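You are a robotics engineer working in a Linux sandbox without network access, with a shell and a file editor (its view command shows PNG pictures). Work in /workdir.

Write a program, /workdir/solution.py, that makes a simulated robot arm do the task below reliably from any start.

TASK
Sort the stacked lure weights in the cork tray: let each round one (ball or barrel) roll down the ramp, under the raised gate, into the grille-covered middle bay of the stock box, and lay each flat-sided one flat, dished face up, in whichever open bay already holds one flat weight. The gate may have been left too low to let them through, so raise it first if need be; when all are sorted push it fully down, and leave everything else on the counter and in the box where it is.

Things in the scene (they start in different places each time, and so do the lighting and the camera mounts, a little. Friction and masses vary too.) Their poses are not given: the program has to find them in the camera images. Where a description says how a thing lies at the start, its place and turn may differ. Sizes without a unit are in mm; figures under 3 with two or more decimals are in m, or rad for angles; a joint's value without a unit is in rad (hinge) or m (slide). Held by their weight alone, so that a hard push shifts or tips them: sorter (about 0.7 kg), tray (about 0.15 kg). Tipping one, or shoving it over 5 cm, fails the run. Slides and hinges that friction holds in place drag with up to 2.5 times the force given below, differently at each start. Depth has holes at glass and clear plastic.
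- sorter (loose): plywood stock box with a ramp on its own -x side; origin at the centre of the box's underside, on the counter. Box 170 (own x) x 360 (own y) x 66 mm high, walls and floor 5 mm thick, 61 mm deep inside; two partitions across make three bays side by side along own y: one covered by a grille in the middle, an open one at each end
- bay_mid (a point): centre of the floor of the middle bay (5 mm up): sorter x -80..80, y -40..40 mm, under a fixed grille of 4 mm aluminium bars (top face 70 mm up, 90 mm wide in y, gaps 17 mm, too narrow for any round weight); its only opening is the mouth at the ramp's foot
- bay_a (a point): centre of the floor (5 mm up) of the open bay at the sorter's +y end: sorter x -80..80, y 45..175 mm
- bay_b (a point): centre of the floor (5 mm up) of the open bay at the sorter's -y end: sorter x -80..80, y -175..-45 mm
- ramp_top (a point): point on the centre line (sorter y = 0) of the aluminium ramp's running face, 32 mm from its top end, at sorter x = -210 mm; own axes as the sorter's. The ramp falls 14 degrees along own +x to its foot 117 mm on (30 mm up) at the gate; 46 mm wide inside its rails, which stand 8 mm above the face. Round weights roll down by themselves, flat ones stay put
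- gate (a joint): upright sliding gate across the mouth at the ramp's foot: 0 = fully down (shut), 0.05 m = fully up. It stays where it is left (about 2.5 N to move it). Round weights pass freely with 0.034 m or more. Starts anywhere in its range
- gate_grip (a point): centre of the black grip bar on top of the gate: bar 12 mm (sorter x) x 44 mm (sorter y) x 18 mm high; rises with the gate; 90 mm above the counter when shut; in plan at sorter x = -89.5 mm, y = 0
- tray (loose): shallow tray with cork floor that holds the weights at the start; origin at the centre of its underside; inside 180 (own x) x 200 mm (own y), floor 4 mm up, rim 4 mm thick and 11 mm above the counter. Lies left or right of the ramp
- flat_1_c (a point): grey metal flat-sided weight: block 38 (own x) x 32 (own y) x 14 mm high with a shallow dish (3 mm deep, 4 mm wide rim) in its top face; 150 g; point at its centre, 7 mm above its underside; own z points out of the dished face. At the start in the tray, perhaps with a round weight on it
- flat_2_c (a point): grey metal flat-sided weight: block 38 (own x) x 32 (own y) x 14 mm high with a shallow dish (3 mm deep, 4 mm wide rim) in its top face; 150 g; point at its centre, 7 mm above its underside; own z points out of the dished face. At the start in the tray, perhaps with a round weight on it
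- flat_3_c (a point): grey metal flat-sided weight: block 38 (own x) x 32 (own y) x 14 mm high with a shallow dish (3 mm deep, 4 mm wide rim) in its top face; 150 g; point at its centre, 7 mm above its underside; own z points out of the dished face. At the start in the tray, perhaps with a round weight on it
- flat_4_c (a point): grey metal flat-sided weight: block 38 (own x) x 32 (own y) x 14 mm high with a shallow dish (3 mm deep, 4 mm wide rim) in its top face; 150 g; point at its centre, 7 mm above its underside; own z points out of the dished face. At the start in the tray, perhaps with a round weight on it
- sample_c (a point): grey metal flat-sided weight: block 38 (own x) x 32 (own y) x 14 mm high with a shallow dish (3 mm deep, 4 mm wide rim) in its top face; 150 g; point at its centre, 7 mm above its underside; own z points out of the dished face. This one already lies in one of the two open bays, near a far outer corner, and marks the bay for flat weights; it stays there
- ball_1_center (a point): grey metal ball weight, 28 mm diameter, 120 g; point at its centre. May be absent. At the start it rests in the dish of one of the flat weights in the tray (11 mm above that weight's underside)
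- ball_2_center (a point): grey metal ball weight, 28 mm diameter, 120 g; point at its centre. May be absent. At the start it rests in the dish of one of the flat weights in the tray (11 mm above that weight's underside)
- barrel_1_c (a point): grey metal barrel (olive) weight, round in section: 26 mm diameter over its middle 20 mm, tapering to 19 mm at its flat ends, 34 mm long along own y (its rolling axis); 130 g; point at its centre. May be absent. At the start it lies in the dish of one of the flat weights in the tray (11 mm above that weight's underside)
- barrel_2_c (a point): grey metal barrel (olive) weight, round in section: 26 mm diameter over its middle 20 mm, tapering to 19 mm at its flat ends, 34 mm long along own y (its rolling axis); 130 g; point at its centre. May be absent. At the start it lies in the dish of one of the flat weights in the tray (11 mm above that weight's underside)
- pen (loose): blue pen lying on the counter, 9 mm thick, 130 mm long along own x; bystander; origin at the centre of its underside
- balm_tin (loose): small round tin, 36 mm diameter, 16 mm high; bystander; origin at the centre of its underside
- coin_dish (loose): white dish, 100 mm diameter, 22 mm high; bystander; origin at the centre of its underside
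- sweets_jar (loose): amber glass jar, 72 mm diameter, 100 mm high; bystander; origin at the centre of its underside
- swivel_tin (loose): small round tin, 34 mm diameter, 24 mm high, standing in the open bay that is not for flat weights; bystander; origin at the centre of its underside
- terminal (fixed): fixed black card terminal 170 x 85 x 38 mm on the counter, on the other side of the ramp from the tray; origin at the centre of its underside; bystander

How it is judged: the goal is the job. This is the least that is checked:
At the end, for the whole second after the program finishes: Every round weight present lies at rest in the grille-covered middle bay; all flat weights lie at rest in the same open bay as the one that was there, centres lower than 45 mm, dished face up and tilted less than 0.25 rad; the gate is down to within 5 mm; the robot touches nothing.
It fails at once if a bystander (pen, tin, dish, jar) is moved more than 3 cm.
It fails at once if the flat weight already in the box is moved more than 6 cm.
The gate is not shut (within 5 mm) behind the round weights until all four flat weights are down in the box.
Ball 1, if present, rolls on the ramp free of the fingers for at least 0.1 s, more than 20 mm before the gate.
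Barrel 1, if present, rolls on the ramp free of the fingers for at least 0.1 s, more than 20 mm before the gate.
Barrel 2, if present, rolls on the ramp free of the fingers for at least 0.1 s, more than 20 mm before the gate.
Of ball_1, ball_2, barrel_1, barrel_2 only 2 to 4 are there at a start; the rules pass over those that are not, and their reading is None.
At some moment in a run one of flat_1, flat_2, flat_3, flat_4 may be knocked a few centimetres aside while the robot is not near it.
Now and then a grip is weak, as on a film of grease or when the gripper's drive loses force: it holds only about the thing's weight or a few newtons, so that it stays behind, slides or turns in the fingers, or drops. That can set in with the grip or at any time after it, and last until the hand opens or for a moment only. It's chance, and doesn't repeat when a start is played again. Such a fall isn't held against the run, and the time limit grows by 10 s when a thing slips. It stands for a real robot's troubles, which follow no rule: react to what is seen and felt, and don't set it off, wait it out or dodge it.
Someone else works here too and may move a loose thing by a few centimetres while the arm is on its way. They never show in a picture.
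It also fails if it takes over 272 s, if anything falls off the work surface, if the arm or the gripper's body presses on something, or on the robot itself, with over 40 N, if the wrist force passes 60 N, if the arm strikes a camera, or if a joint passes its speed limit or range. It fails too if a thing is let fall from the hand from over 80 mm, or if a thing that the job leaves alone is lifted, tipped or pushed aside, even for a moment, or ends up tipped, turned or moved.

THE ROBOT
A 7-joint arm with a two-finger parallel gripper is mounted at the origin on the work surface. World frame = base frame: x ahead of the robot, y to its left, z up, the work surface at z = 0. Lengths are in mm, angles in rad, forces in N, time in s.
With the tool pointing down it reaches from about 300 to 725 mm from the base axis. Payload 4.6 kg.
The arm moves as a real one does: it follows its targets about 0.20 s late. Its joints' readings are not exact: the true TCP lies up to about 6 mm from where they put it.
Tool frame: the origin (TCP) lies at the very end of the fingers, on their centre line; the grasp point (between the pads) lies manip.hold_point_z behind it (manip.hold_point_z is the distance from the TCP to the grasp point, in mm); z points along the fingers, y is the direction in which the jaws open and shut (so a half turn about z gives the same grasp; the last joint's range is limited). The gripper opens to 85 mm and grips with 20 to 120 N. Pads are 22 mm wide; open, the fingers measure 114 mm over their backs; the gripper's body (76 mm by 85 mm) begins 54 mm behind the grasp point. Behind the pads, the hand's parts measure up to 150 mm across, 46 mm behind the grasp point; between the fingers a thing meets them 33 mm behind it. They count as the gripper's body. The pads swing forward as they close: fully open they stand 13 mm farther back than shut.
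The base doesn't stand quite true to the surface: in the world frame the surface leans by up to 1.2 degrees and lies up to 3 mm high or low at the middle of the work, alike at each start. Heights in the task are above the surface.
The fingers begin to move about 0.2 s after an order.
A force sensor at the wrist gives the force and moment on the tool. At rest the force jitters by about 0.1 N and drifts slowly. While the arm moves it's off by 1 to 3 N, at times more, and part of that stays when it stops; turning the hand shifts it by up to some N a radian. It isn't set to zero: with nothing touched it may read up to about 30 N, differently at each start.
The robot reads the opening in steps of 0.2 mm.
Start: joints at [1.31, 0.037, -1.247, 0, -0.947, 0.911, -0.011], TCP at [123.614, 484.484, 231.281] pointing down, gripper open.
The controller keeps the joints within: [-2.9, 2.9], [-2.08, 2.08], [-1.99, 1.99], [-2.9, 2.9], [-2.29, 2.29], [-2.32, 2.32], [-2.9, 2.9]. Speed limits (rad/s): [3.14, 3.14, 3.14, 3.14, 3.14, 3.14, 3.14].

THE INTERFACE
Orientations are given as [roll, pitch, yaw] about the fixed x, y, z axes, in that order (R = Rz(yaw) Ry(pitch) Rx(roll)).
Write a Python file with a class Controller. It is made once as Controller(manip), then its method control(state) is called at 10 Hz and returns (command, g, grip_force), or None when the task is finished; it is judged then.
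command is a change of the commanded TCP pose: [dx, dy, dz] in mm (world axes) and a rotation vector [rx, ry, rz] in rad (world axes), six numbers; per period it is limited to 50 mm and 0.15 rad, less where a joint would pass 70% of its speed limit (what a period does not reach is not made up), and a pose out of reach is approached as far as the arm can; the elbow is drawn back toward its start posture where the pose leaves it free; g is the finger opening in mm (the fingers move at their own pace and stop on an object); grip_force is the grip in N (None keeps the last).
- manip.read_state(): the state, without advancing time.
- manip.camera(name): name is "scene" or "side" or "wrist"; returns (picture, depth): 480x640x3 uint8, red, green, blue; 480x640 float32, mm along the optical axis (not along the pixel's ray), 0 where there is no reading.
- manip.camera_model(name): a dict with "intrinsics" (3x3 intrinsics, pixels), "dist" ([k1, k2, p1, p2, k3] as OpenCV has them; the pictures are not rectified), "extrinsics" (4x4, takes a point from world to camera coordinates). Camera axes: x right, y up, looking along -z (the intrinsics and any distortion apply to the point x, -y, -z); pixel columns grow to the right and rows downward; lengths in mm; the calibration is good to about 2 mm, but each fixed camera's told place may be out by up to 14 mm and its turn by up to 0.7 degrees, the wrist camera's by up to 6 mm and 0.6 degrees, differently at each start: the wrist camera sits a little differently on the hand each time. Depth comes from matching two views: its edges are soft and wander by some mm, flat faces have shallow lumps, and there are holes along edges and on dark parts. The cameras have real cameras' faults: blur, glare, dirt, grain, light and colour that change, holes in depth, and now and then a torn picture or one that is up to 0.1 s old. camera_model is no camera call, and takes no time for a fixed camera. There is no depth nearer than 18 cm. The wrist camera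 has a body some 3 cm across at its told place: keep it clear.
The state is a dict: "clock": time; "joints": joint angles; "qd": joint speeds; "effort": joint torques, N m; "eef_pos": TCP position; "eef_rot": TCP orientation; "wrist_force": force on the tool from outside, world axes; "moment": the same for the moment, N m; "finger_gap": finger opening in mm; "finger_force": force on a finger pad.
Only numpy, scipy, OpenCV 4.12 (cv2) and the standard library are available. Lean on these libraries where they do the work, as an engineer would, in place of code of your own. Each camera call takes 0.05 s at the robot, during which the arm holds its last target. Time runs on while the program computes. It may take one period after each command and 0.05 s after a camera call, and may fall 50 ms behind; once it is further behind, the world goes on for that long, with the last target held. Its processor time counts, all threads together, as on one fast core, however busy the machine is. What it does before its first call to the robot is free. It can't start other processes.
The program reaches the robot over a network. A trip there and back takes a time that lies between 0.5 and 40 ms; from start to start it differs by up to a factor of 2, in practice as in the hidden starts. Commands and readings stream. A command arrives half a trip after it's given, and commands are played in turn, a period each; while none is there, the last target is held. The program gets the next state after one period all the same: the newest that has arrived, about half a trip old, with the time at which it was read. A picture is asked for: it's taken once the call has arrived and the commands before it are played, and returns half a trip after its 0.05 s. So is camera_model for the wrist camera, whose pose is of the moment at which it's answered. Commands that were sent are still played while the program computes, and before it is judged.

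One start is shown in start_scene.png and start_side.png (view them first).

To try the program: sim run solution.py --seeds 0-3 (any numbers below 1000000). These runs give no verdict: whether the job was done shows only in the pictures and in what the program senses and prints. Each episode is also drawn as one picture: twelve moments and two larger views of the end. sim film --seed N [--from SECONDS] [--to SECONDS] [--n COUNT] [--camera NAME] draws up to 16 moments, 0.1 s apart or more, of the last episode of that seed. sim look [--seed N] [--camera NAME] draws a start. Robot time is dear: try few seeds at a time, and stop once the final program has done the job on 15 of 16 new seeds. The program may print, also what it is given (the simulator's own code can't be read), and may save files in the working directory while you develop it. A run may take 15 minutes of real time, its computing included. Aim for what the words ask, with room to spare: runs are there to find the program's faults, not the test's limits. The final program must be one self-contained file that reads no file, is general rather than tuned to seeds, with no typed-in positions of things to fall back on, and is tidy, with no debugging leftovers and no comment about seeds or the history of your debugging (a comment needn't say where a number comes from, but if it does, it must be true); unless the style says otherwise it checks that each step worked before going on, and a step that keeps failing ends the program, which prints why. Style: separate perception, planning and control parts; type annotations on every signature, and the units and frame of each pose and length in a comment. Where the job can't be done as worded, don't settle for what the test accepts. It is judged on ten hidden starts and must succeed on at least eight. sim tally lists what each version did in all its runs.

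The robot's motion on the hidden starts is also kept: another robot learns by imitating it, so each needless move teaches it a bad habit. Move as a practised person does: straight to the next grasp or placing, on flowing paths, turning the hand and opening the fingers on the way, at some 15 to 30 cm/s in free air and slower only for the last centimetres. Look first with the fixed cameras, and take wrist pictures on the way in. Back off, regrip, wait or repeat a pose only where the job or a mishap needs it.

View /workdir/start_scene.png

View /workdir/start_side.png

```bash
cd /workdir; ls -la; sim --help; sim run --help; sim look --help; sim film --help; nproc; python3 -V; python3 -c "import scipy,numpy;print(scipy.__version__,numpy.__version__)"; python3 -c "import matplotlib"
```

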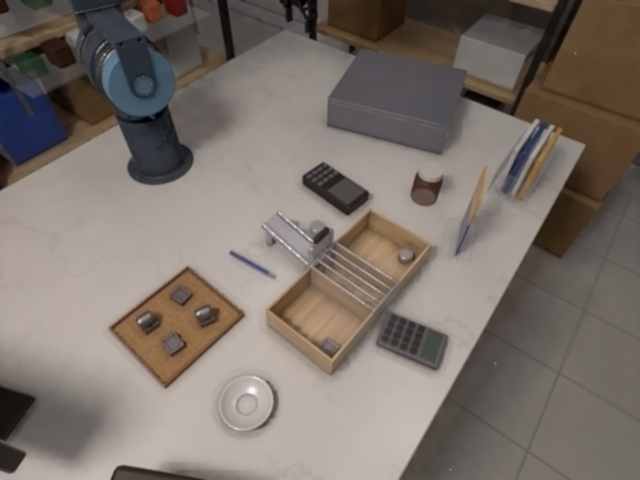

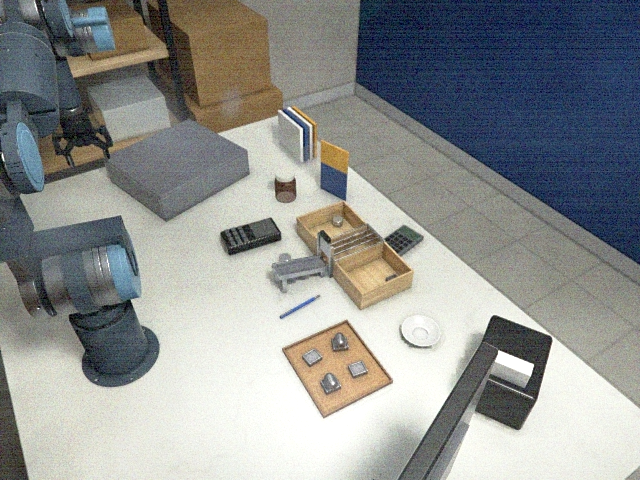

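```text
total 960
drwxr-xr-x  3 agent agent   4096 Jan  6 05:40 .
drwxr-xr-x 23 root  root    4096 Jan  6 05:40 ..
drwxr-xr-x  2 agent agent   4096 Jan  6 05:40 pics
-rw-r--r--  1 agent agent 324715 Jan  1  1970 start_scene.png
-rw-r--r--  1 agent agent 641840 Jan  1  1970 start_side.png
usage: sim [-h] {run,look,film,tally} ...

positional arguments:
  {run,look,film,tally}

options:
  -h, --help            show this help message and exit
usage: sim run [-h] [--seeds SEEDS] [--film] program

positional arguments:
  program

options:
  -h, --help     show this help message and exit
  --seeds SEEDS
  --film
usage: sim look [-h] [--seed SEED] [--camera CAMERA]

options:
  -h, --help       show this help message and exit
  --seed SEED
  --camera CAMERA
usage: sim film [-h] [--seed SEED] [--from START] [--to STOP] [--n N]
                [--camera CAMERA]

options:
  -h, --help       show this help message and exit
  --seed SEED
  --from START
  --to STOP
  --n N
  --camera CAMERA
4
Python 3.13.15
1.16.1 2.3.5
Traceback (most recent call last):
  File "<string>", line 1, in <module>
    import matplotlib
ModuleNotFoundError: No module named 'matplotlib'
```

```bash
cd /workdir; for s in 1 2 3; do sim look --seed $s; done; sim look --seed 1 --camera wrist; ls pics; sim tally
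```

```bash
cd /workdir; mkdir -p data; cat > grab.py <<'E'
import numpy as np, pickle, time, os
class Controller:
    def __init__(s, manip):
        s.m=manip
        print([a for a in dir(manip) if not a.startswith('_')], manip.hold_point_z)
    def control(s, st):
        d={'st':st}
        for n in ('scene','side','wrist'):
            d[n]=[s.m.camera(n) for _ in range(3)]
            d[n+'_m']=s.m.camera_model(n)
        print(st); print({n:d[n+'_m'] for n in ('scene','side','wrist')})
        k=len([f for f in os.listdir('data') if f.startswith('g')])
        pickle.dump(d,open(f'data/g{k}_{time.time():.3f}.pkl','wb'))
        return None
E
sim run grab.py --seeds 0-0; ls data pics
```

```text
picture: /workdir/pics/look_1.png
picture: /workdir/pics/look_2.png
picture: /workdir/pics/look_3.png
picture: /workdir/pics/look_4.png
look_1.png
look_2.png
look_3.png
look_4.png
no runs yet
```

```text
seed 0: ran (1.92 s)
  peaks (forces smoothed over 0.04 s; joint_speed as a share of its limit): {'wrist_N': 0.03, 'joint_speed': 0.0}
  printed:
    ['Unreachable', 'camera', 'camera_model', 'hold_point_z', 'read_state'] 18.700000000000003
    {'clock': 0.0, 'joints': array([ 1.30969270e+00,  3.71226638e-02, -1.24701395e+00,  6.53602780e-05,
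           -9.47191767e-01,  9.10666789e-01, -1.12764204e-02]), 'qd': array([-0.00361054, -0.00249912, -0.00186251,  0.00013121,  0.00105375,
            0.00465055,  0.00045275]), 'effort': array([-7.30554946e-01, -5.51060317e+01,  5.26086220e+01, -3.10688692e+00,
            7.20784180e+00, -2.75258781e-02,  6.39951717e-02]), 'eef_pos': array([123.55715709, 484.37421911, 231.1421232 ]), 'eef_rot': array([-3.14152544e+00,  4.01789308e-04,  1.32095373e+00]), 'wrist_force': array([  7.85459641,  15.39814538, -25.81113266]), 'moment': array([ 0.38951827, -0.48409587, -0.17220114]), 'finger_force': 0.0, 'finger_gap': 85.412}
    {'scene': {'intrinsics': array([[426.58666667,   0.        , 319.5       ],
           [  0.        , 426.58666667, 239.5       ],
           [  0.        ,   0.        ,   1.        ]]), 'dist': array([-0.05,  0.06,  0.  ,  0.  ,  0.  ]), 'extrinsics': array([[ 8.01510719e-01,  5.97906698e-01, -9.38871235e-03,
            -4.41370481e+02],
           [-4.69234326e-01,  6.38599244e-01,  6.09926350e-01,
             2.16355612e+02],
           [ 3.70674675e-01, -4.84457001e-01,  7.92402486e-01,
            -1.21807154e+03],
           [ 0.00000000e+00,  0.00000000e+00,  0.00000000e+00,
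             1.00000000e+00]])}, 'side': {'intrinsics': array([[509.1,   0. , 317.3],
           [  0. , 509.1, 246.6],
           [  0. ,   0. ,   1. ]]), 'dist': array([-0.0003,  0.    ,  0.    ,  0.    ,  0.    ]), 'extrinsics': array([[ 8.30617648e-01, -5.56726639e-01, -1.13917446e-02,
            -4.95453805e+02],
           [ 3.85013049e-01,  5.59406542e-01,  7.34049911e-01,
            -2.74159011e+02],
           [-4.02292523e-01, -6.14100782e-01,  6.78999967e-01,
            -1.22797604e+03],
           [ 0.00000000e+00,  0.00000000e+00,  0.00000000e+00,
             1.00000000e+00]])}, 'wrist': {'intrinsics': array([[269.04,   0.  , 313.42],
           [  0.  , 288.32, 237.1 ],
           [  0.  ,   0.  ,   1.  ]]), 'dist': array([0., 0., 0., 0., 0.]), 'extrinsics': array([[ 9.68879551e-01, -2.47532651e-01,  4.37223552e-05,
             1.13473042e+01],
           [ 2.34315531e-01,  9.17088807e-01, -3.22559067e-01,
            -4.31907843e+02],
           [ 7.98038036e-02,  3.12531129e-01,  9.46549337e-01,
            -5.42502654e+02],
           [ 0.00000000e+00,  0.00000000e+00,  0.00000000e+00,
             1.00000000e+00]])}}
1 run
data:
g0_1799214050.020.pkl

pics:
look_1.png
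look_2.png
look_3.png
look_4.png
```

View /workdir/pics/look_1.png

View /workdir/pics/look_2.png

View /workdir/pics/look_3.png

View /workdir/pics/look_4.png

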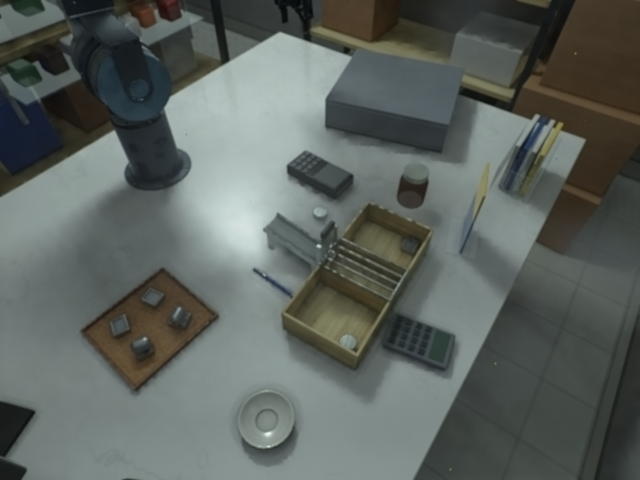

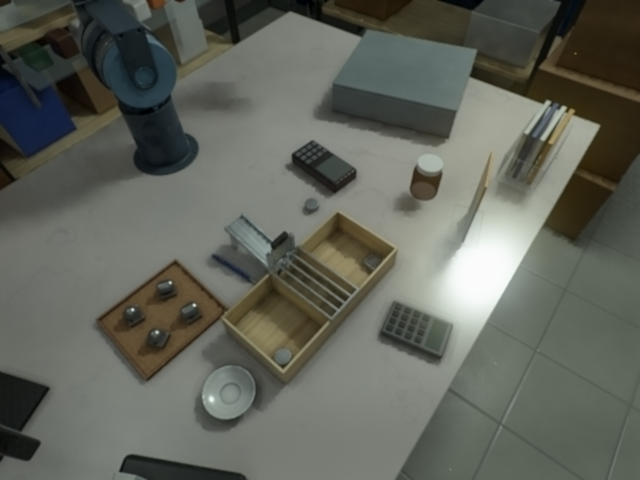

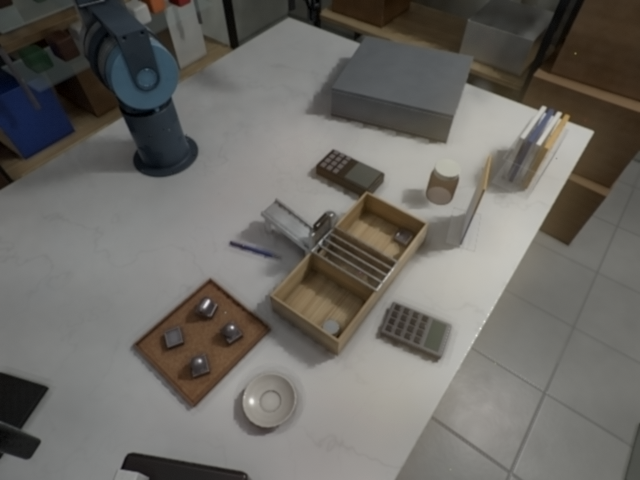

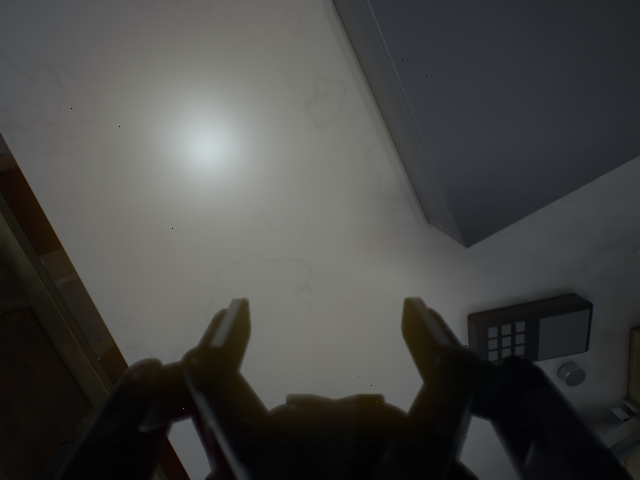

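```bash
cd /workdir; sed -i '/print(st)/d' grab.py; for s in 1 2 3 4 5 6 7 8 9 10 11; do sim run grab.py --seeds $s-$s >/dev/null; done; ls data
cat > u.py <<'E'
import numpy as np, cv2, pickle, glob
def load(k): return pickle.load(open(glob.glob(f'data/g{k}_*')[0],'rb'))
def cloud(depth,m):
    K=m['intrinsics'];v,u=np.mgrid[:480,:640]
    n=cv2.undistortPoints(np.stack([u,v],-1).reshape(-1,1,2).astype(np.float32),K,m['dist']).reshape(480,640,2)
    pc=np.stack([n[...,0]*depth,-n[...,1]*depth,-depth],-1)
    T=np.linalg.inv(m['extrinsics'])
    return pc@T[:3,:3].T+T[:3,3]
def hcol(z,lo=-10,hi=110):
    return cv2.applyColorMap(np.clip((z-lo)/(hi-lo)*255,0,255).astype(np.uint8),cv2.COLORMAP_TURBO)
E
cat > v1.py <<'E'
from u import *
d=load(0);rows=[]
for n in('scene','side','wrist'):
    im,dp=d[n][0];P=cloud(dp,d[n+'_m']);h=hcol(P[...,2]);h[dp==0]=0
    rows.append(np.hstack([im[...,::-1],h]))
    print(np.linalg.inv(d[n+'_m']['extrinsics'])[:3,3], np.median(np.abs(d[n][0][1]-d[n][1][1])))
cv2.imwrite('o.png',np.vstack(rows))
cv2.imwrite('o2.png',np.vstack([np.hstack([load(r*4+c)['scene'][0][0][100:460,40:520,::-1] for c in range(4)]) for r in range(3)]))
from scipy.spatial.transform import Rotation as R
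for k in range(4):
  d=load(k);st=d['st'];T=np.eye(4);T[:3,:3]=R.from_euler('xyz',st['eef_rot']).as_matrix();T[:3,3]=st['eef_pos']
  print((np.linalg.inv(T)@np.linalg.inv(d['wrist_m']['extrinsics'])).round(3))
E
python3 v1.py
```

View /workdir/o.png

View /workdir/o2.png

```text
g0_1799214050.020.pkl
g10_1799214163.491.pkl
g11_1799214172.295.pkl
g1_1799214085.263.pkl
g2_1799214093.044.pkl
g3_1799214100.986.pkl
g4_1799214109.408.pkl
g5_1799214117.895.pkl
g6_1799214127.555.pkl
g7_1799214136.914.pkl
g8_1799214145.457.pkl
g9_1799214154.311.pkl
[ 906.79292143 -464.369447    829.0980237 ] 2.5914307
[  23.08189331 -876.56703087 1029.39800357] 3.9057007
[133.50231998 568.45564368 374.18924038] 0.54577637
[[  -0.       0.947    0.322   83.872]
 [   1.       0.      -0.     -11.162]
 [  -0.       0.322   -0.947 -143.08 ]
 [   0.       0.       0.       1.   ]]
[[  -0.       0.947    0.322   83.884]
 [   1.       0.       0.     -11.154]
 [  -0.       0.322   -0.947 -143.106]
 [   0.       0.       0.       1.   ]]
[[  -0.       0.947    0.322   83.887]
 [   1.       0.       0.     -11.142]
 [  -0.       0.322   -0.947 -143.106]
 [   0.       0.       0.       1.   ]]
[[  -0.       0.947    0.322   83.875]
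 [   1.       0.       0.     -11.151]
 [  -0.       0.322   -0.947 -143.103]
 [   0.       0.       0.       1.   ]]
```

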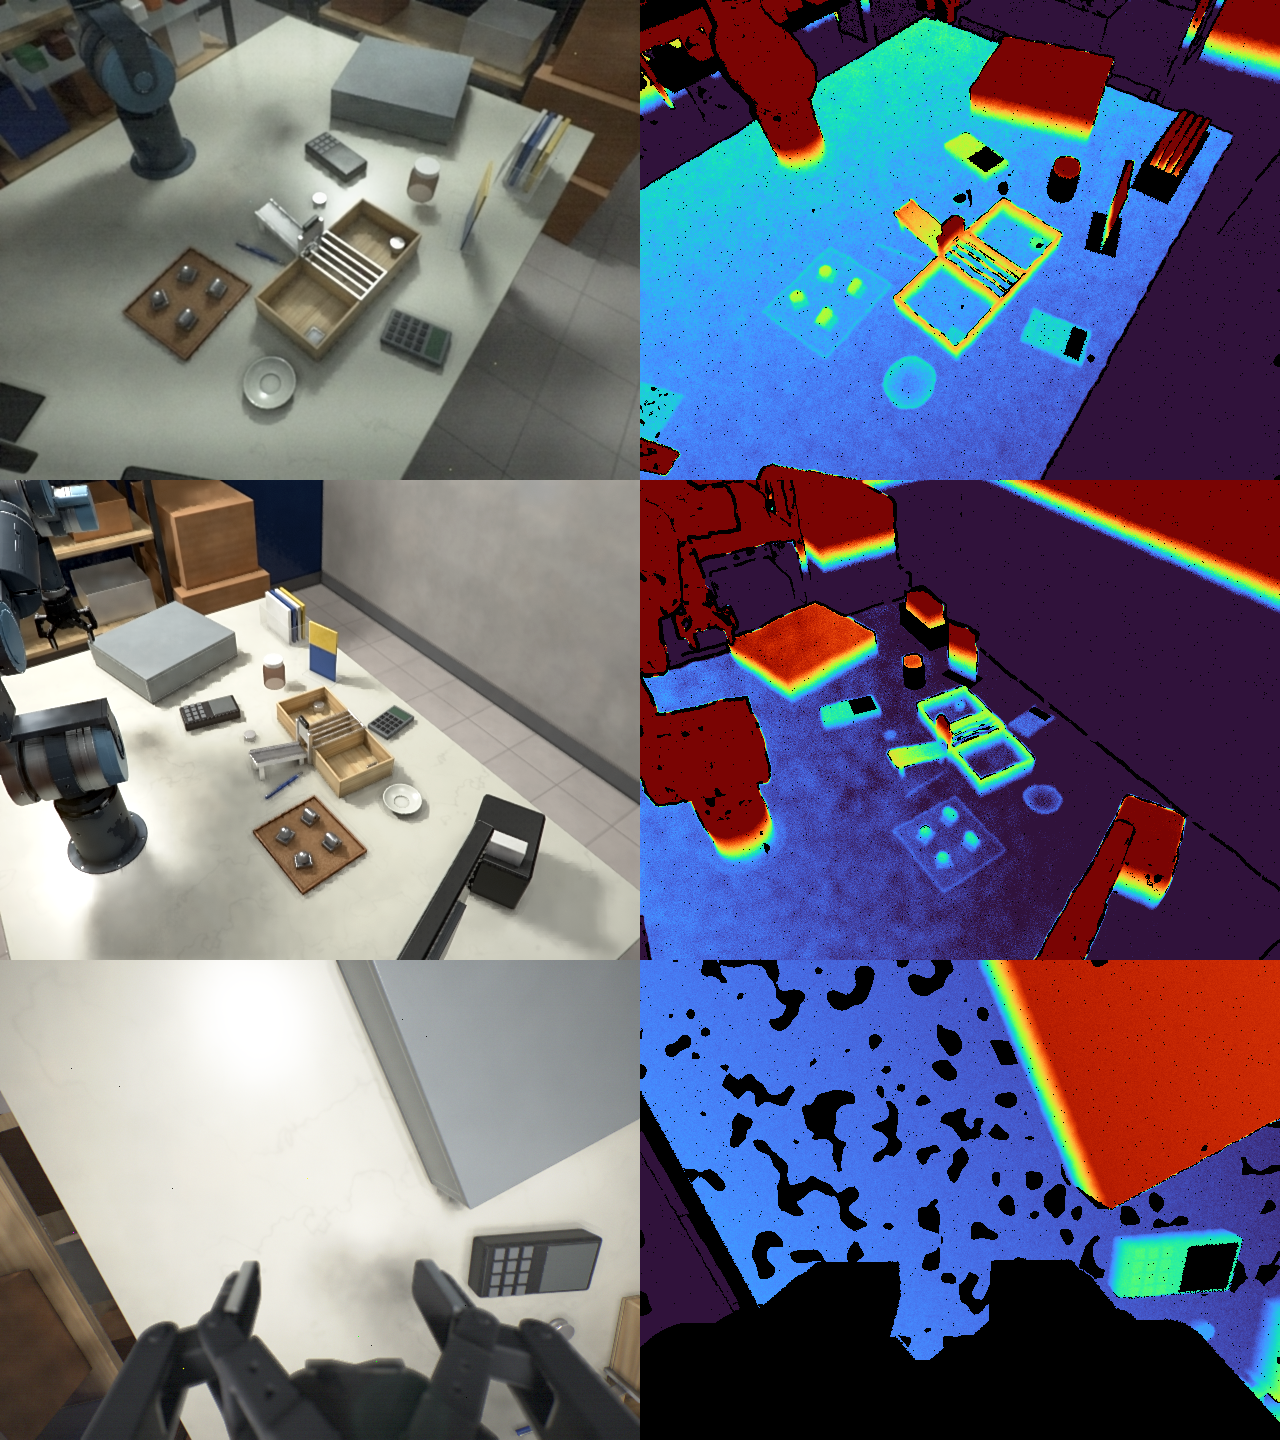

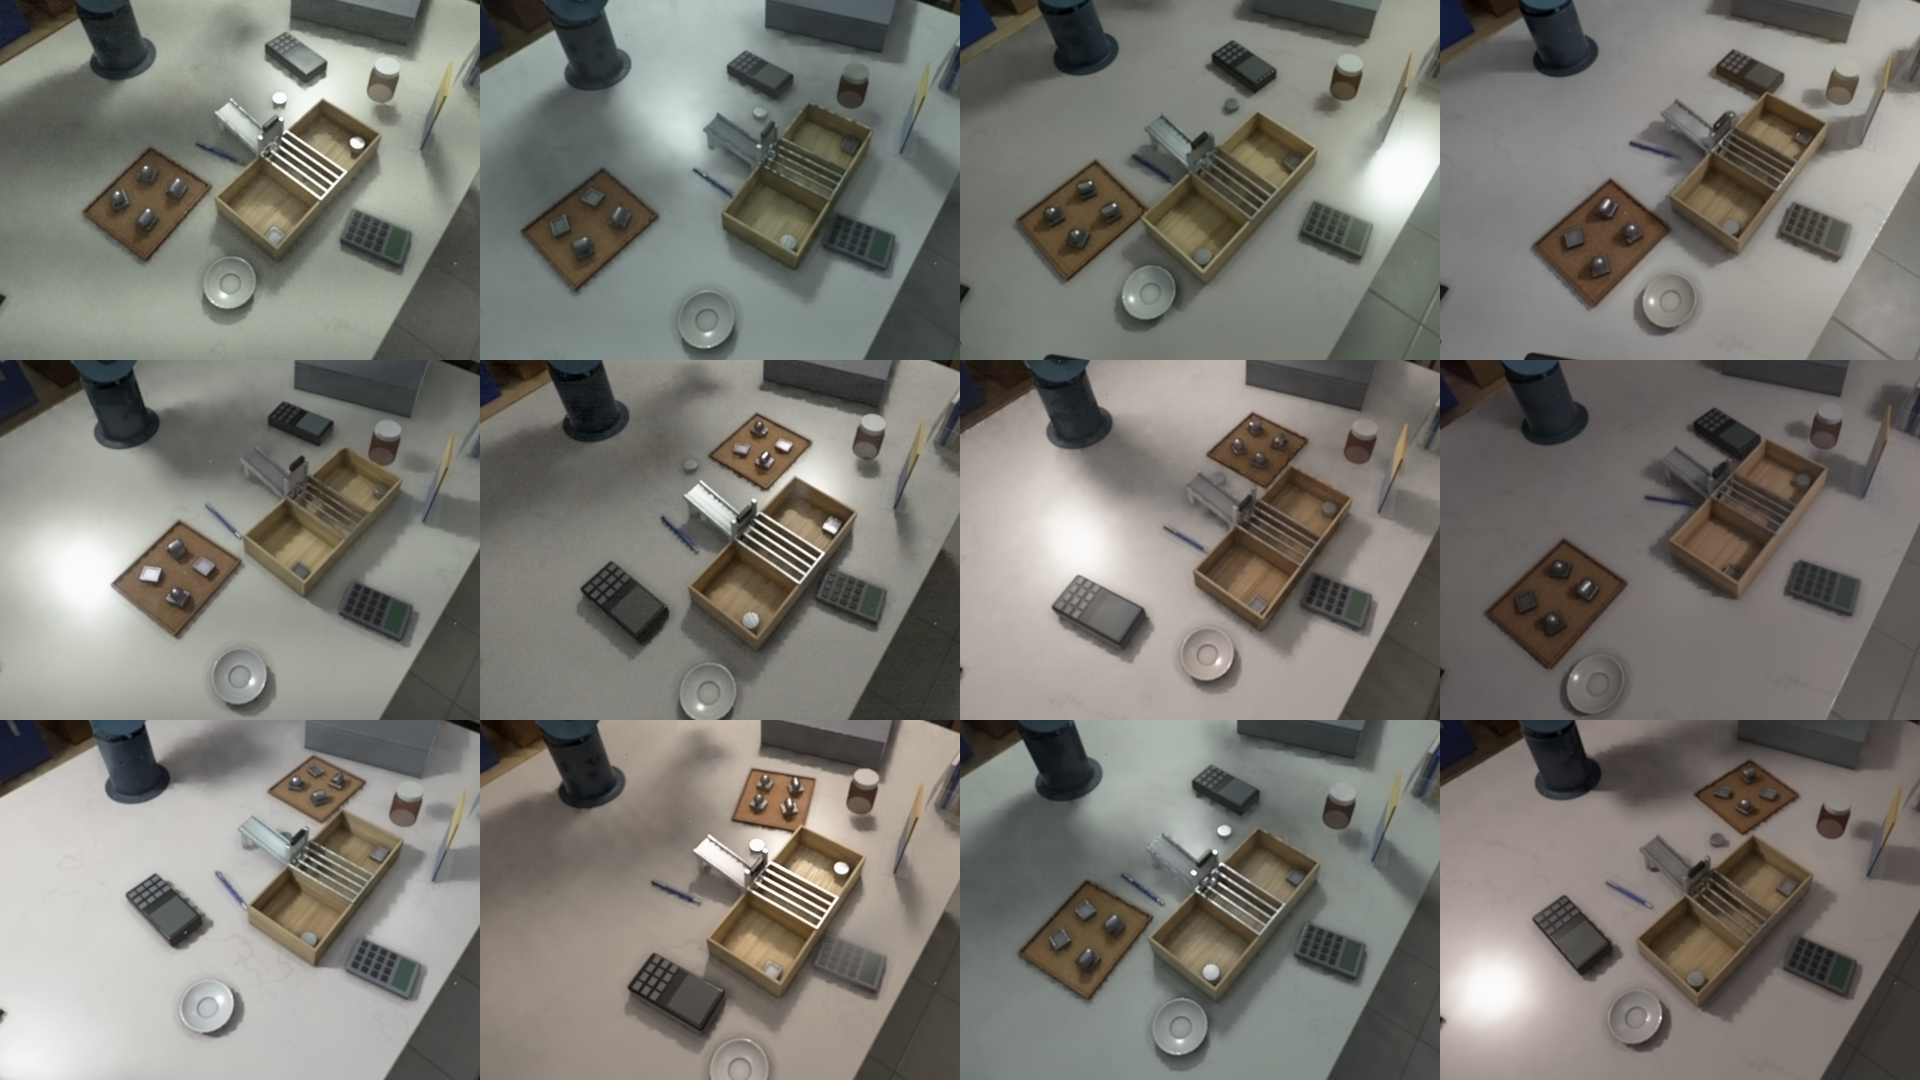

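```bash
cd /workdir; cat >> u.py <<'E'
def plane(P,ok):
    p=P[ok][::7];A=np.c_[p[:,:2],np.ones(len(p))]
    h,e=np.histogram(p[:,2],np.arange(-50,50,4.));w=np.abs(p[:,2]-e[h.argmax()]-2)<15
    for t in(10,6,4,4,3):
        c=np.linalg.lstsq(A[w],p[w,2],rcond=None)[0];r=p[:,2]-A@c;w=np.abs(r)<t
    return c,r[w].std()
E
cat > v2.py <<'E'
from u import *
np.set_printoptions(precision=2,suppress=True,linewidth=200)
T=[]
for k in range(12):
  d=load(k);o=[]
  for n in('scene','side','wrist'):
    im,dp=d[n][0];P=cloud(dp,d[n+'_m'])
    ok=dp>0
    if n!='wrist': ok&=(P[...,0]>150)&(P[...,0]<750)&(abs(P[...,1])<450)
    c,s=plane(P,ok);x=[450,0,1] if n!='wrist' else [130,500,1]
    o+=[*np.degrees(c[:2]),c@x,s]
  print(k,np.array(o),d['st']['finger_gap'])
  T.append(d['wrist'][0][0][270:480,140:540,::-1])
cv2.imwrite('o.png',np.vstack([np.hstack(T[r*4:r*4+4]) for r in range(3)]))
cv2.imwrite('o2.png',np.vstack([cv2.resize(load(k)['wrist'][0][0][285:385,190:480,::-1],None,fx=5,fy=5,interpolation=cv2.INTER_CUBIC) for k in (0,5)]))
E
python3 v2.py
```

View /workdir/o.png

View /workdir/o2.png

```text
0 [-1.15  0.5  14.39  1.53 -1.21  0.28 -6.31  1.6  -1.27 -0.49  3.96  0.9 ] 85.412
1 [-0.61  0.32 -4.22  1.52 -1.01 -0.18 -8.25  1.61 -0.94 -0.61  2.64  0.89] 85.412
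2 [-0.72  0.58  0.26  1.55 -0.02  0.24  6.91  1.62 -0.49 -0.55  2.15  0.91] 85.412
3 [-0.43 -0.25 -6.96  1.57 -0.34 -0.62 -6.51  1.61 -1.07 -0.59  4.    0.9 ] 85.412
4 [-1.04  0.05  9.34  1.53 -1.01  0.3  -4.42  1.61 -0.94 -0.63 -3.73  0.9 ] 85.412
5 [-0.88 -0.23  0.89  1.52 -0.48  0.46  8.25  1.6  -0.69 -0.55 -1.79  0.96] 85.412
6 [-0.32  0.18  3.71  1.52 -0.13  0.06  5.97  1.55 -0.94 -0.68  5.65  1.01] 85.412
7 [-1.11  0.2   5.23  1.51 -0.82  0.02 -0.18  1.63 -0.77 -0.86  1.47  0.9 ] 85.412
8 [-0.24 -0.38 -8.03  1.48 -0.9  -0.28 -5.7   1.6  -0.39 -0.7   2.06  1.08] 85.412
9 [-0.41  0.62  5.8   1.51 -0.92  0.66 -4.79  1.6  -0.5  -0.23  2.84  1.05] 85.412
10 [-0.35  0.3   3.63  1.55 -0.85  0.41  7.3   1.6  -1.06 -0.44 -0.92  0.91] 85.412
11 [-0.99 -0.09 -0.73  1.52 -0.57  0.29 12.33  1.62 -0.25 -0.77 -0.59  1.04] 85.412
```

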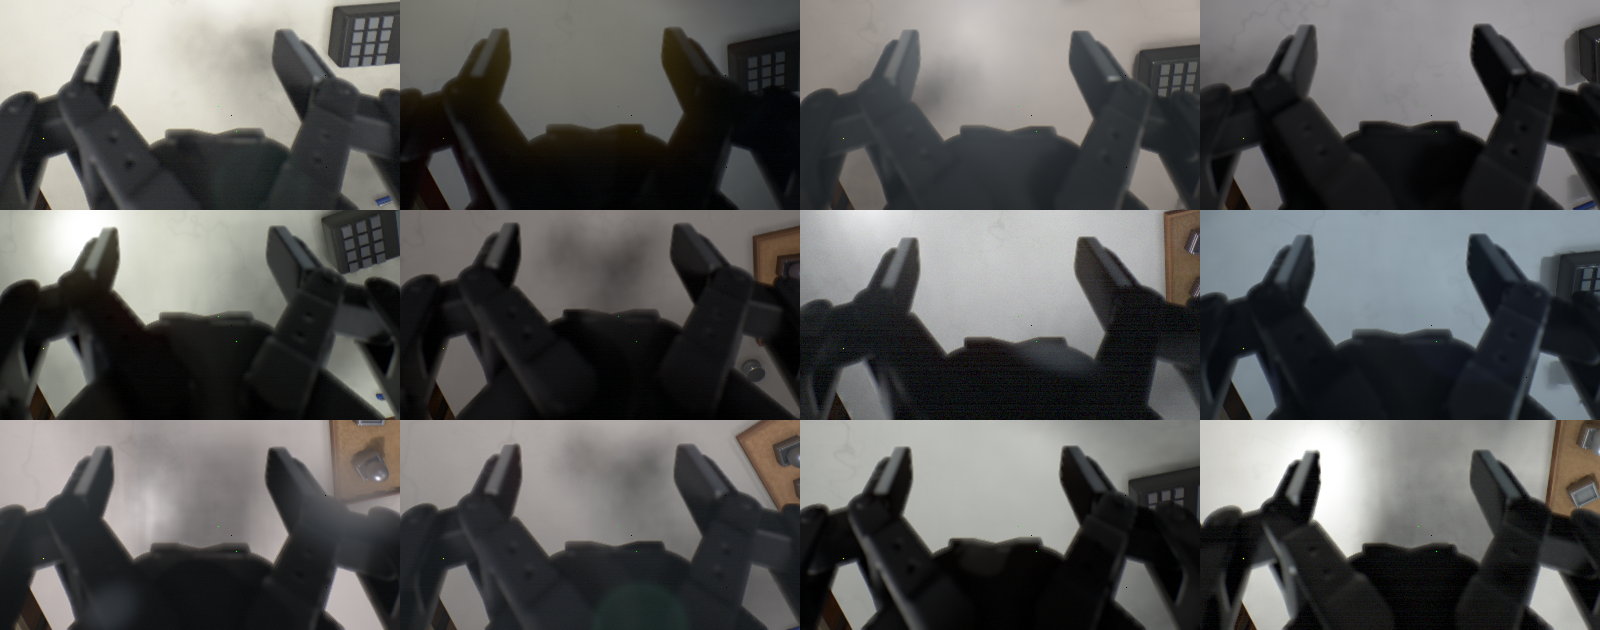

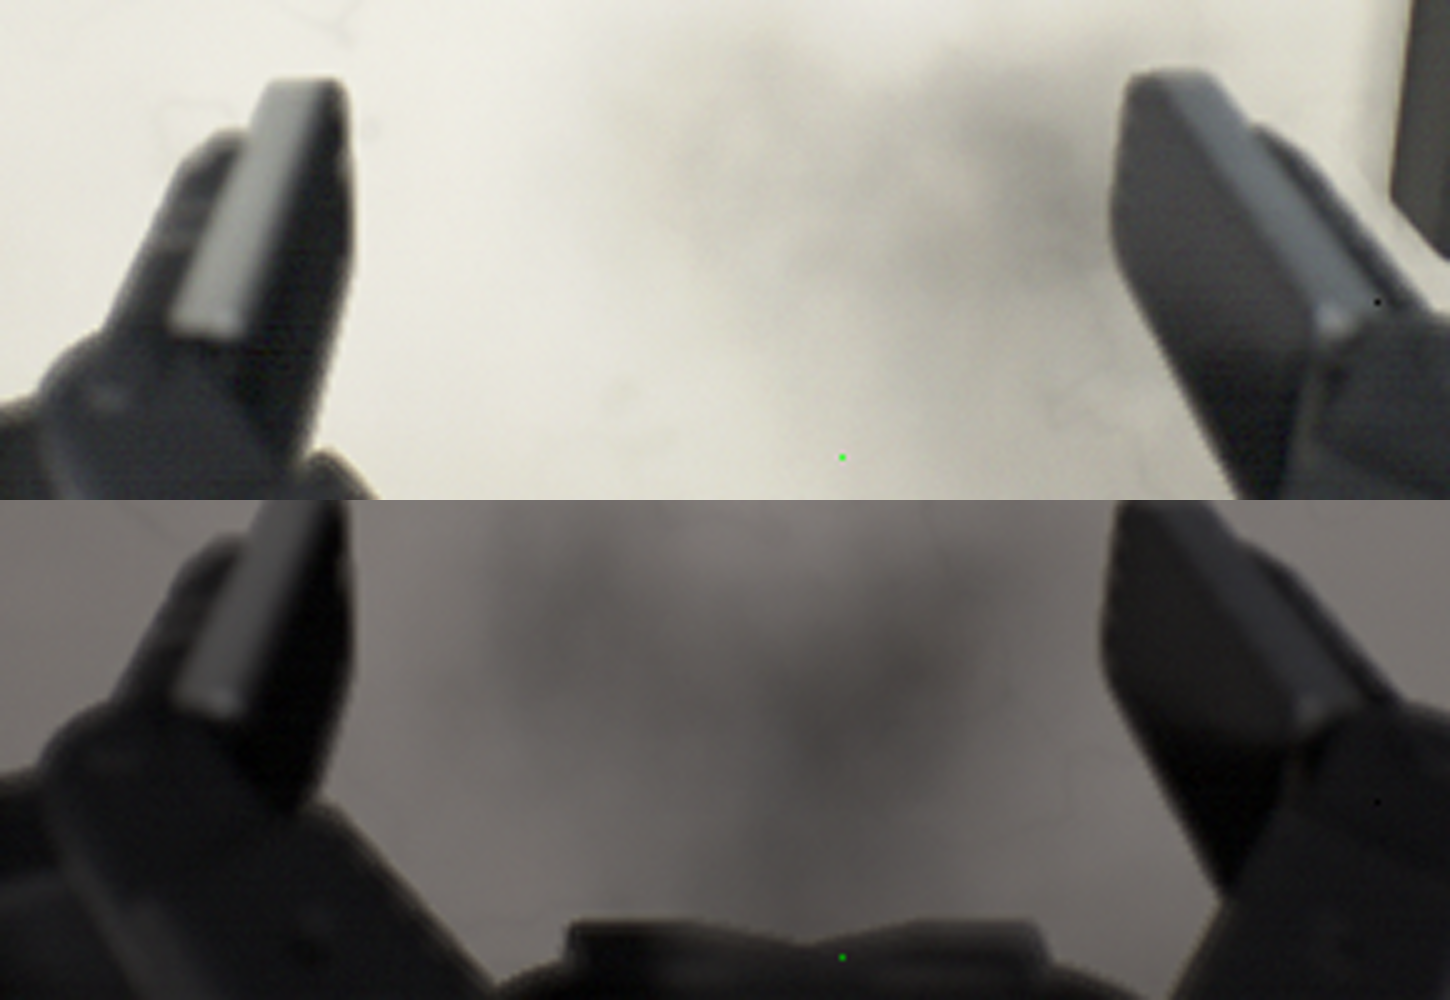

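```bash
cd /workdir; cat > p1.py <<'E'
from u import *
from scipy.spatial.transform import Rotation as R
from scipy.optimize import least_squares
from scipy import ndimage as ni
np.set_printoptions(precision=2,suppress=True,linewidth=200)
def pose(st):
    T=np.eye(4);T[:3,:3]=R.from_euler('xyz',st['eef_rot']).as_matrix();T[:3,3]=st['eef_pos'];return T
def calib(im,K,M,gap,th=7.0):
    y=gap/2;z=-13.2;segs=[]
    for s in(1,-1):
        segs+=[((11,s*(y+1.5),z),(11,s*(y+th-1.5),z)),((8,s*y,z),(-8,s*y,z)),((-11,s*y,z-4),(-11,s*y,z-22)),((11,s*(y+th),z-2),(11,s*(y+th),z-7))]
    t=np.linspace(0,1,6)[:,None]
    pts=np.vstack([np.array(a)*(1-t)+np.array(b)*t for a,b in segs])
    def proj(p,x):
        Rm=M[:3,:3]@R.from_rotvec(x[3:6]).as_matrix();c=(p-M[:3,3]-x[:3])@Rm
        return np.c_[K[0,2]+K[0,0]*c[:,0]/-c[:,2],K[1,2]+K[1,1]*c[:,1]/c[:,2]]
    x=np.zeros(7);uv=proj(pts,x)
    d=np.repeat([np.diff(proj(np.array(s,float),x),axis=0)[0] for s in segs],6,0);n=np.c_[d[:,1],-d[:,0]];n/=np.linalg.norm(n,axis=1)[:,None]
    cen=proj(np.repeat([[0,y+th/2,z-12],[0,-y-th/2,z-12]],24,0),x);n*=np.sign(((uv-cen)*n).sum(1))[:,None]
    g=cv2.GaussianBlur(im.astype(np.float32).mean(2),(0,0),1.0)
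    def samp(p): return ni.map_coordinates(g,[p[...,1],p[...,0]],order=1)
    sh=np.stack(np.meshgrid(np.arange(-20,21.),np.arange(-20,21.)),-1).reshape(-1,1,2)
    resp=np.sqrt(np.clip(samp(uv+sh+2.5*n)-samp(uv+sh-2.5*n),0,None)).sum(1)
    uv=uv+sh[resp.argmax()]
    for reach in(6,3):
        o=np.arange(-reach,reach+.01,.1)[:,None,None]
        gr=samp(uv+(o+1)*n)-samp(uv+(o-1)*n);w=np.clip(gr-.6*gr.max(0),0,None)+1e-9;e=uv+((w*o[:,0]).sum(0)/w.sum(0))[:,None]*n
        f=lambda x:np.r_[((proj(pts,x)-e)*n).sum(1)+x[6],x[:3]/3,x[3:6]/.005,x[6]/1]
        r=least_squares(f,x,loss='soft_l1',x_scale=[1,1,1,.005,.005,.005,1]);x=r.x;uv=proj(pts,x)
    return x,r.fun[:48],uv
if __name__=='__main__':
  T=[]
  for k in range(12):
    d=load(k);m=d['wrist_m'];M=np.linalg.inv(pose(d['st']))@np.linalg.inv(m['extrinsics'])
    for i in (0,1):
      x,r,uv=calib(d['wrist'][i][0],m['intrinsics'],M,85.4)
      M2=M.copy();M2[:3,3]+=x[:3];M2[:3,:3]=M[:3,:3]@R.from_rotvec(x[3:6]).as_matrix()
      P=cloud(d['wrist'][i][1],dict(m,extrinsics=np.linalg.inv(pose(d['st'])@M2)));c,s=plane(P,d['wrist'][i][1]>0)
      print(k,x[:3],np.degrees(x[3:6]),x[6:],r.reshape(8,6).mean(1),'%.2f'%r.std(),np.degrees(c[:2]),'%.1f'%(c@[130,500,1]))
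    im=cv2.resize(d['wrist'][0][0][270:370,200:470,::-1],None,fx=2,fy=2)
    for p in uv: cv2.circle(im,tuple(((p-[200,270]+.25)*2).round().astype(int)),1,(0,0,255),-1)
    T.append(im)
  cv2.imwrite('o.png',np.vstack([np.hstack(T[r*3:r*3+3]) for r in range(4)]))
E
python3 p1.py
cat > p2.py <<'E'
from u import *
def ortho(P,im,ok,x0,x1,y0,y1,res):
    p=P[ok];c=im[ok];o=np.argsort(p[:,2]);p=p[o];c=c[o]
    i=((p[:,0]-x0)/res).astype(int);j=((p[:,1]-y0)/res).astype(int);H,W=int((x1-x0)/res),int((y1-y0)/res)
    k=(i>=0)&(i<H)&(j>=0)&(j<W);h=np.full((H,W),np.nan);C=np.zeros((H,W,3),np.uint8);h[i[k],j[k]]=p[k,2];C[i[k],j[k]]=c[k];return h,C
if __name__=='__main__':
  rows=[]
  for k in(0,6,9):
    d=load(k);r=[]
    for n in('scene','side'):
      im,dp=d[n][0];P=cloud(dp,d[n+'_m']);c,s=plane(P,(dp>0)&(P[...,0]>150)&(P[...,0]<750)&(abs(P[...,1])<450));P[...,2]-=P[...,:2]@c[:2]+c[2]
      h,C=ortho(P,im,(dp>0)&(P[...,2]<170),200,850,-450,450,4);H=hcol(np.nan_to_num(h));H[np.isnan(h)]=0
      r+=[H,C[...,::-1]]
    rows.append(np.hstack(r))
  cv2.imwrite('o2.png',cv2.resize(np.vstack(rows),None,fx=2,fy=2,interpolation=0))
E
python3 p2.py
```

View /workdir/o.png

View /workdir/o2.png

```text
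0 [ 2.89 -1.36  3.94] [ 0.11 -0.08 -0.51] [0.56] [ 0.51 -1.32  0.54 -0.56  0.38 -0.45  0.42 -0.08] 0.64 [-1.02 -0.43] -0.0
0 [ 2.89 -1.36  3.95] [ 0.11 -0.08 -0.5 ] [0.55] [ 0.52 -1.35  0.54 -0.57  0.38 -0.45  0.42 -0.07] 0.65 [-1.02 -0.43] -0.0
1 [1.97 4.18 3.38] [ 0.11 -0.12 -0.28] [0.72] [ 0.44 -1.07  0.53 -0.42  0.49 -0.78  0.56 -0.21] 0.63 [-0.72 -0.55] -0.7
1 [1.97 4.19 3.39] [ 0.11 -0.12 -0.28] [0.73] [ 0.43 -1.06  0.52 -0.42  0.5  -0.78  0.57 -0.21] 0.63 [-0.72 -0.56] -0.8
2 [ 4.21 -0.59  1.73] [0.11 0.03 0.17] [0.81] [ 0.75 -0.95  0.56 -0.32  0.15 -0.65  0.39 -0.23] 0.59 [-0.54 -0.42] 0.3
2 [ 4.21 -0.59  1.72] [0.11 0.03 0.17] [0.81] [ 0.75 -0.95  0.55 -0.33  0.16 -0.66  0.4  -0.22] 0.59 [-0.55 -0.43] 0.3
3 [-0.66  0.07  4.64] [ 0.07 -0.06 -0.22] [0.6] [ 0.55 -1.06  0.72 -0.32  0.38 -0.65  0.37 -0.31] 0.62 [-0.92 -0.55] -0.7
3 [-0.66  0.07  4.64] [ 0.07 -0.06 -0.22] [0.61] [ 0.55 -1.06  0.72 -0.32  0.38 -0.65  0.38 -0.31] 0.62 [-0.93 -0.56] -0.7
4 [-0.81  0.35 -2.34] [-0.   -0.07 -0.56] [0.46] [ 0.38 -1.22  0.37 -0.65  0.44 -0.55  0.66  0.06] 0.63 [-0.71 -0.69] -1.3
4 [-0.82  0.36 -2.34] [-0.   -0.06 -0.56] [0.46] [ 0.38 -1.22  0.37 -0.66  0.45 -0.55  0.67  0.06] 0.64 [-0.71 -0.69] -1.3
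5 [-4.19 -0.99 -0.4 ] [0.   0.04 0.06] [0.52] [ 0.72 -1.13  0.55 -0.47  0.22 -0.69  0.78 -0.13] 0.73 [-0.74 -0.53] -1.5
5 [-4.18 -0.99 -0.41] [0.   0.04 0.05] [0.52] [ 0.71 -1.12  0.55 -0.46  0.22 -0.69  0.78 -0.13] 0.73 [-0.74 -0.52] -1.5
6 [-0.23 -1.43  6.59] [ 0.08 -0.03 -0.27] [0.72] [ 0.57 -1.31  0.7  -0.43  0.4  -0.65  0.44 -0.24] 0.68 [-0.82 -0.63] -1.0
6 [-0.24 -1.42  6.64] [ 0.08 -0.03 -0.28] [0.74] [ 0.55 -1.3   0.69 -0.42  0.4  -0.64  0.43 -0.25] 0.68 [-0.81 -0.64] -1.1
7 [-0.24  1.9   3.84] [ 0.07 -0.08 -0.27] [0.62] [ 0.44 -1.04  0.59 -0.37  0.47 -0.77  0.51 -0.26] 0.62 [-0.6  -0.83] -2.4
7 [-0.25  1.89  3.84] [ 0.07 -0.08 -0.27] [0.62] [ 0.44 -1.04  0.59 -0.37  0.47 -0.76  0.51 -0.26] 0.62 [-0.6  -0.84] -2.4
8 [1.1  2.27 3.75] [ 0.09 -0.01  0.17] [0.7] [ 0.77 -0.92  0.54 -0.37  0.25 -0.89  0.58 -0.25] 0.65 [-0.41 -0.6 ] -1.8
8 [1.1  2.27 3.74] [ 0.09 -0.01  0.17] [0.7] [ 0.77 -0.92  0.54 -0.36  0.25 -0.88  0.57 -0.26] 0.64 [-0.41 -0.61] -1.8
9 [-0.27 -1.96  3.89] [ 0.07  0.01 -0.17] [0.74] [ 0.55 -1.13  0.54 -0.49  0.38 -0.65  0.51 -0.16] 0.63 [-0.44 -0.17] -1.1
9 [-0.27 -1.96  3.9 ] [ 0.07  0.01 -0.17] [0.74] [ 0.55 -1.12  0.54 -0.49  0.38 -0.65  0.51 -0.16] 0.62 [-0.44 -0.17] -1.1
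10 [ 3.25  3.84 -0.26] [ 0.08 -0.14 -0.25] [0.55] [ 0.41 -1.06  0.55 -0.34  0.41 -0.63  0.44 -0.18] 0.58 [-0.84 -0.41] -0.6
10 [ 3.25  3.84 -0.26] [ 0.08 -0.14 -0.25] [0.55] [ 0.41 -1.06  0.55 -0.33  0.41 -0.63  0.44 -0.18] 0.57 [-0.83 -0.4 ] -0.6
11 [ 4.75 -0.89  0.96] [ 0.08 -0.04 -0.38] [-0.01] [ 0.34 -1.12  0.09 -1.3   0.36 -0.27  0.72  0.44] 0.75 [-0.08 -0.73] -1.5
11 [ 4.73 -0.91  0.95] [ 0.08 -0.04 -0.36] [0.02] [ 0.34 -1.11  0.1  -1.24  0.36 -0.27  0.69  0.42] 0.73 [-0.08 -0.73] -1.5
```

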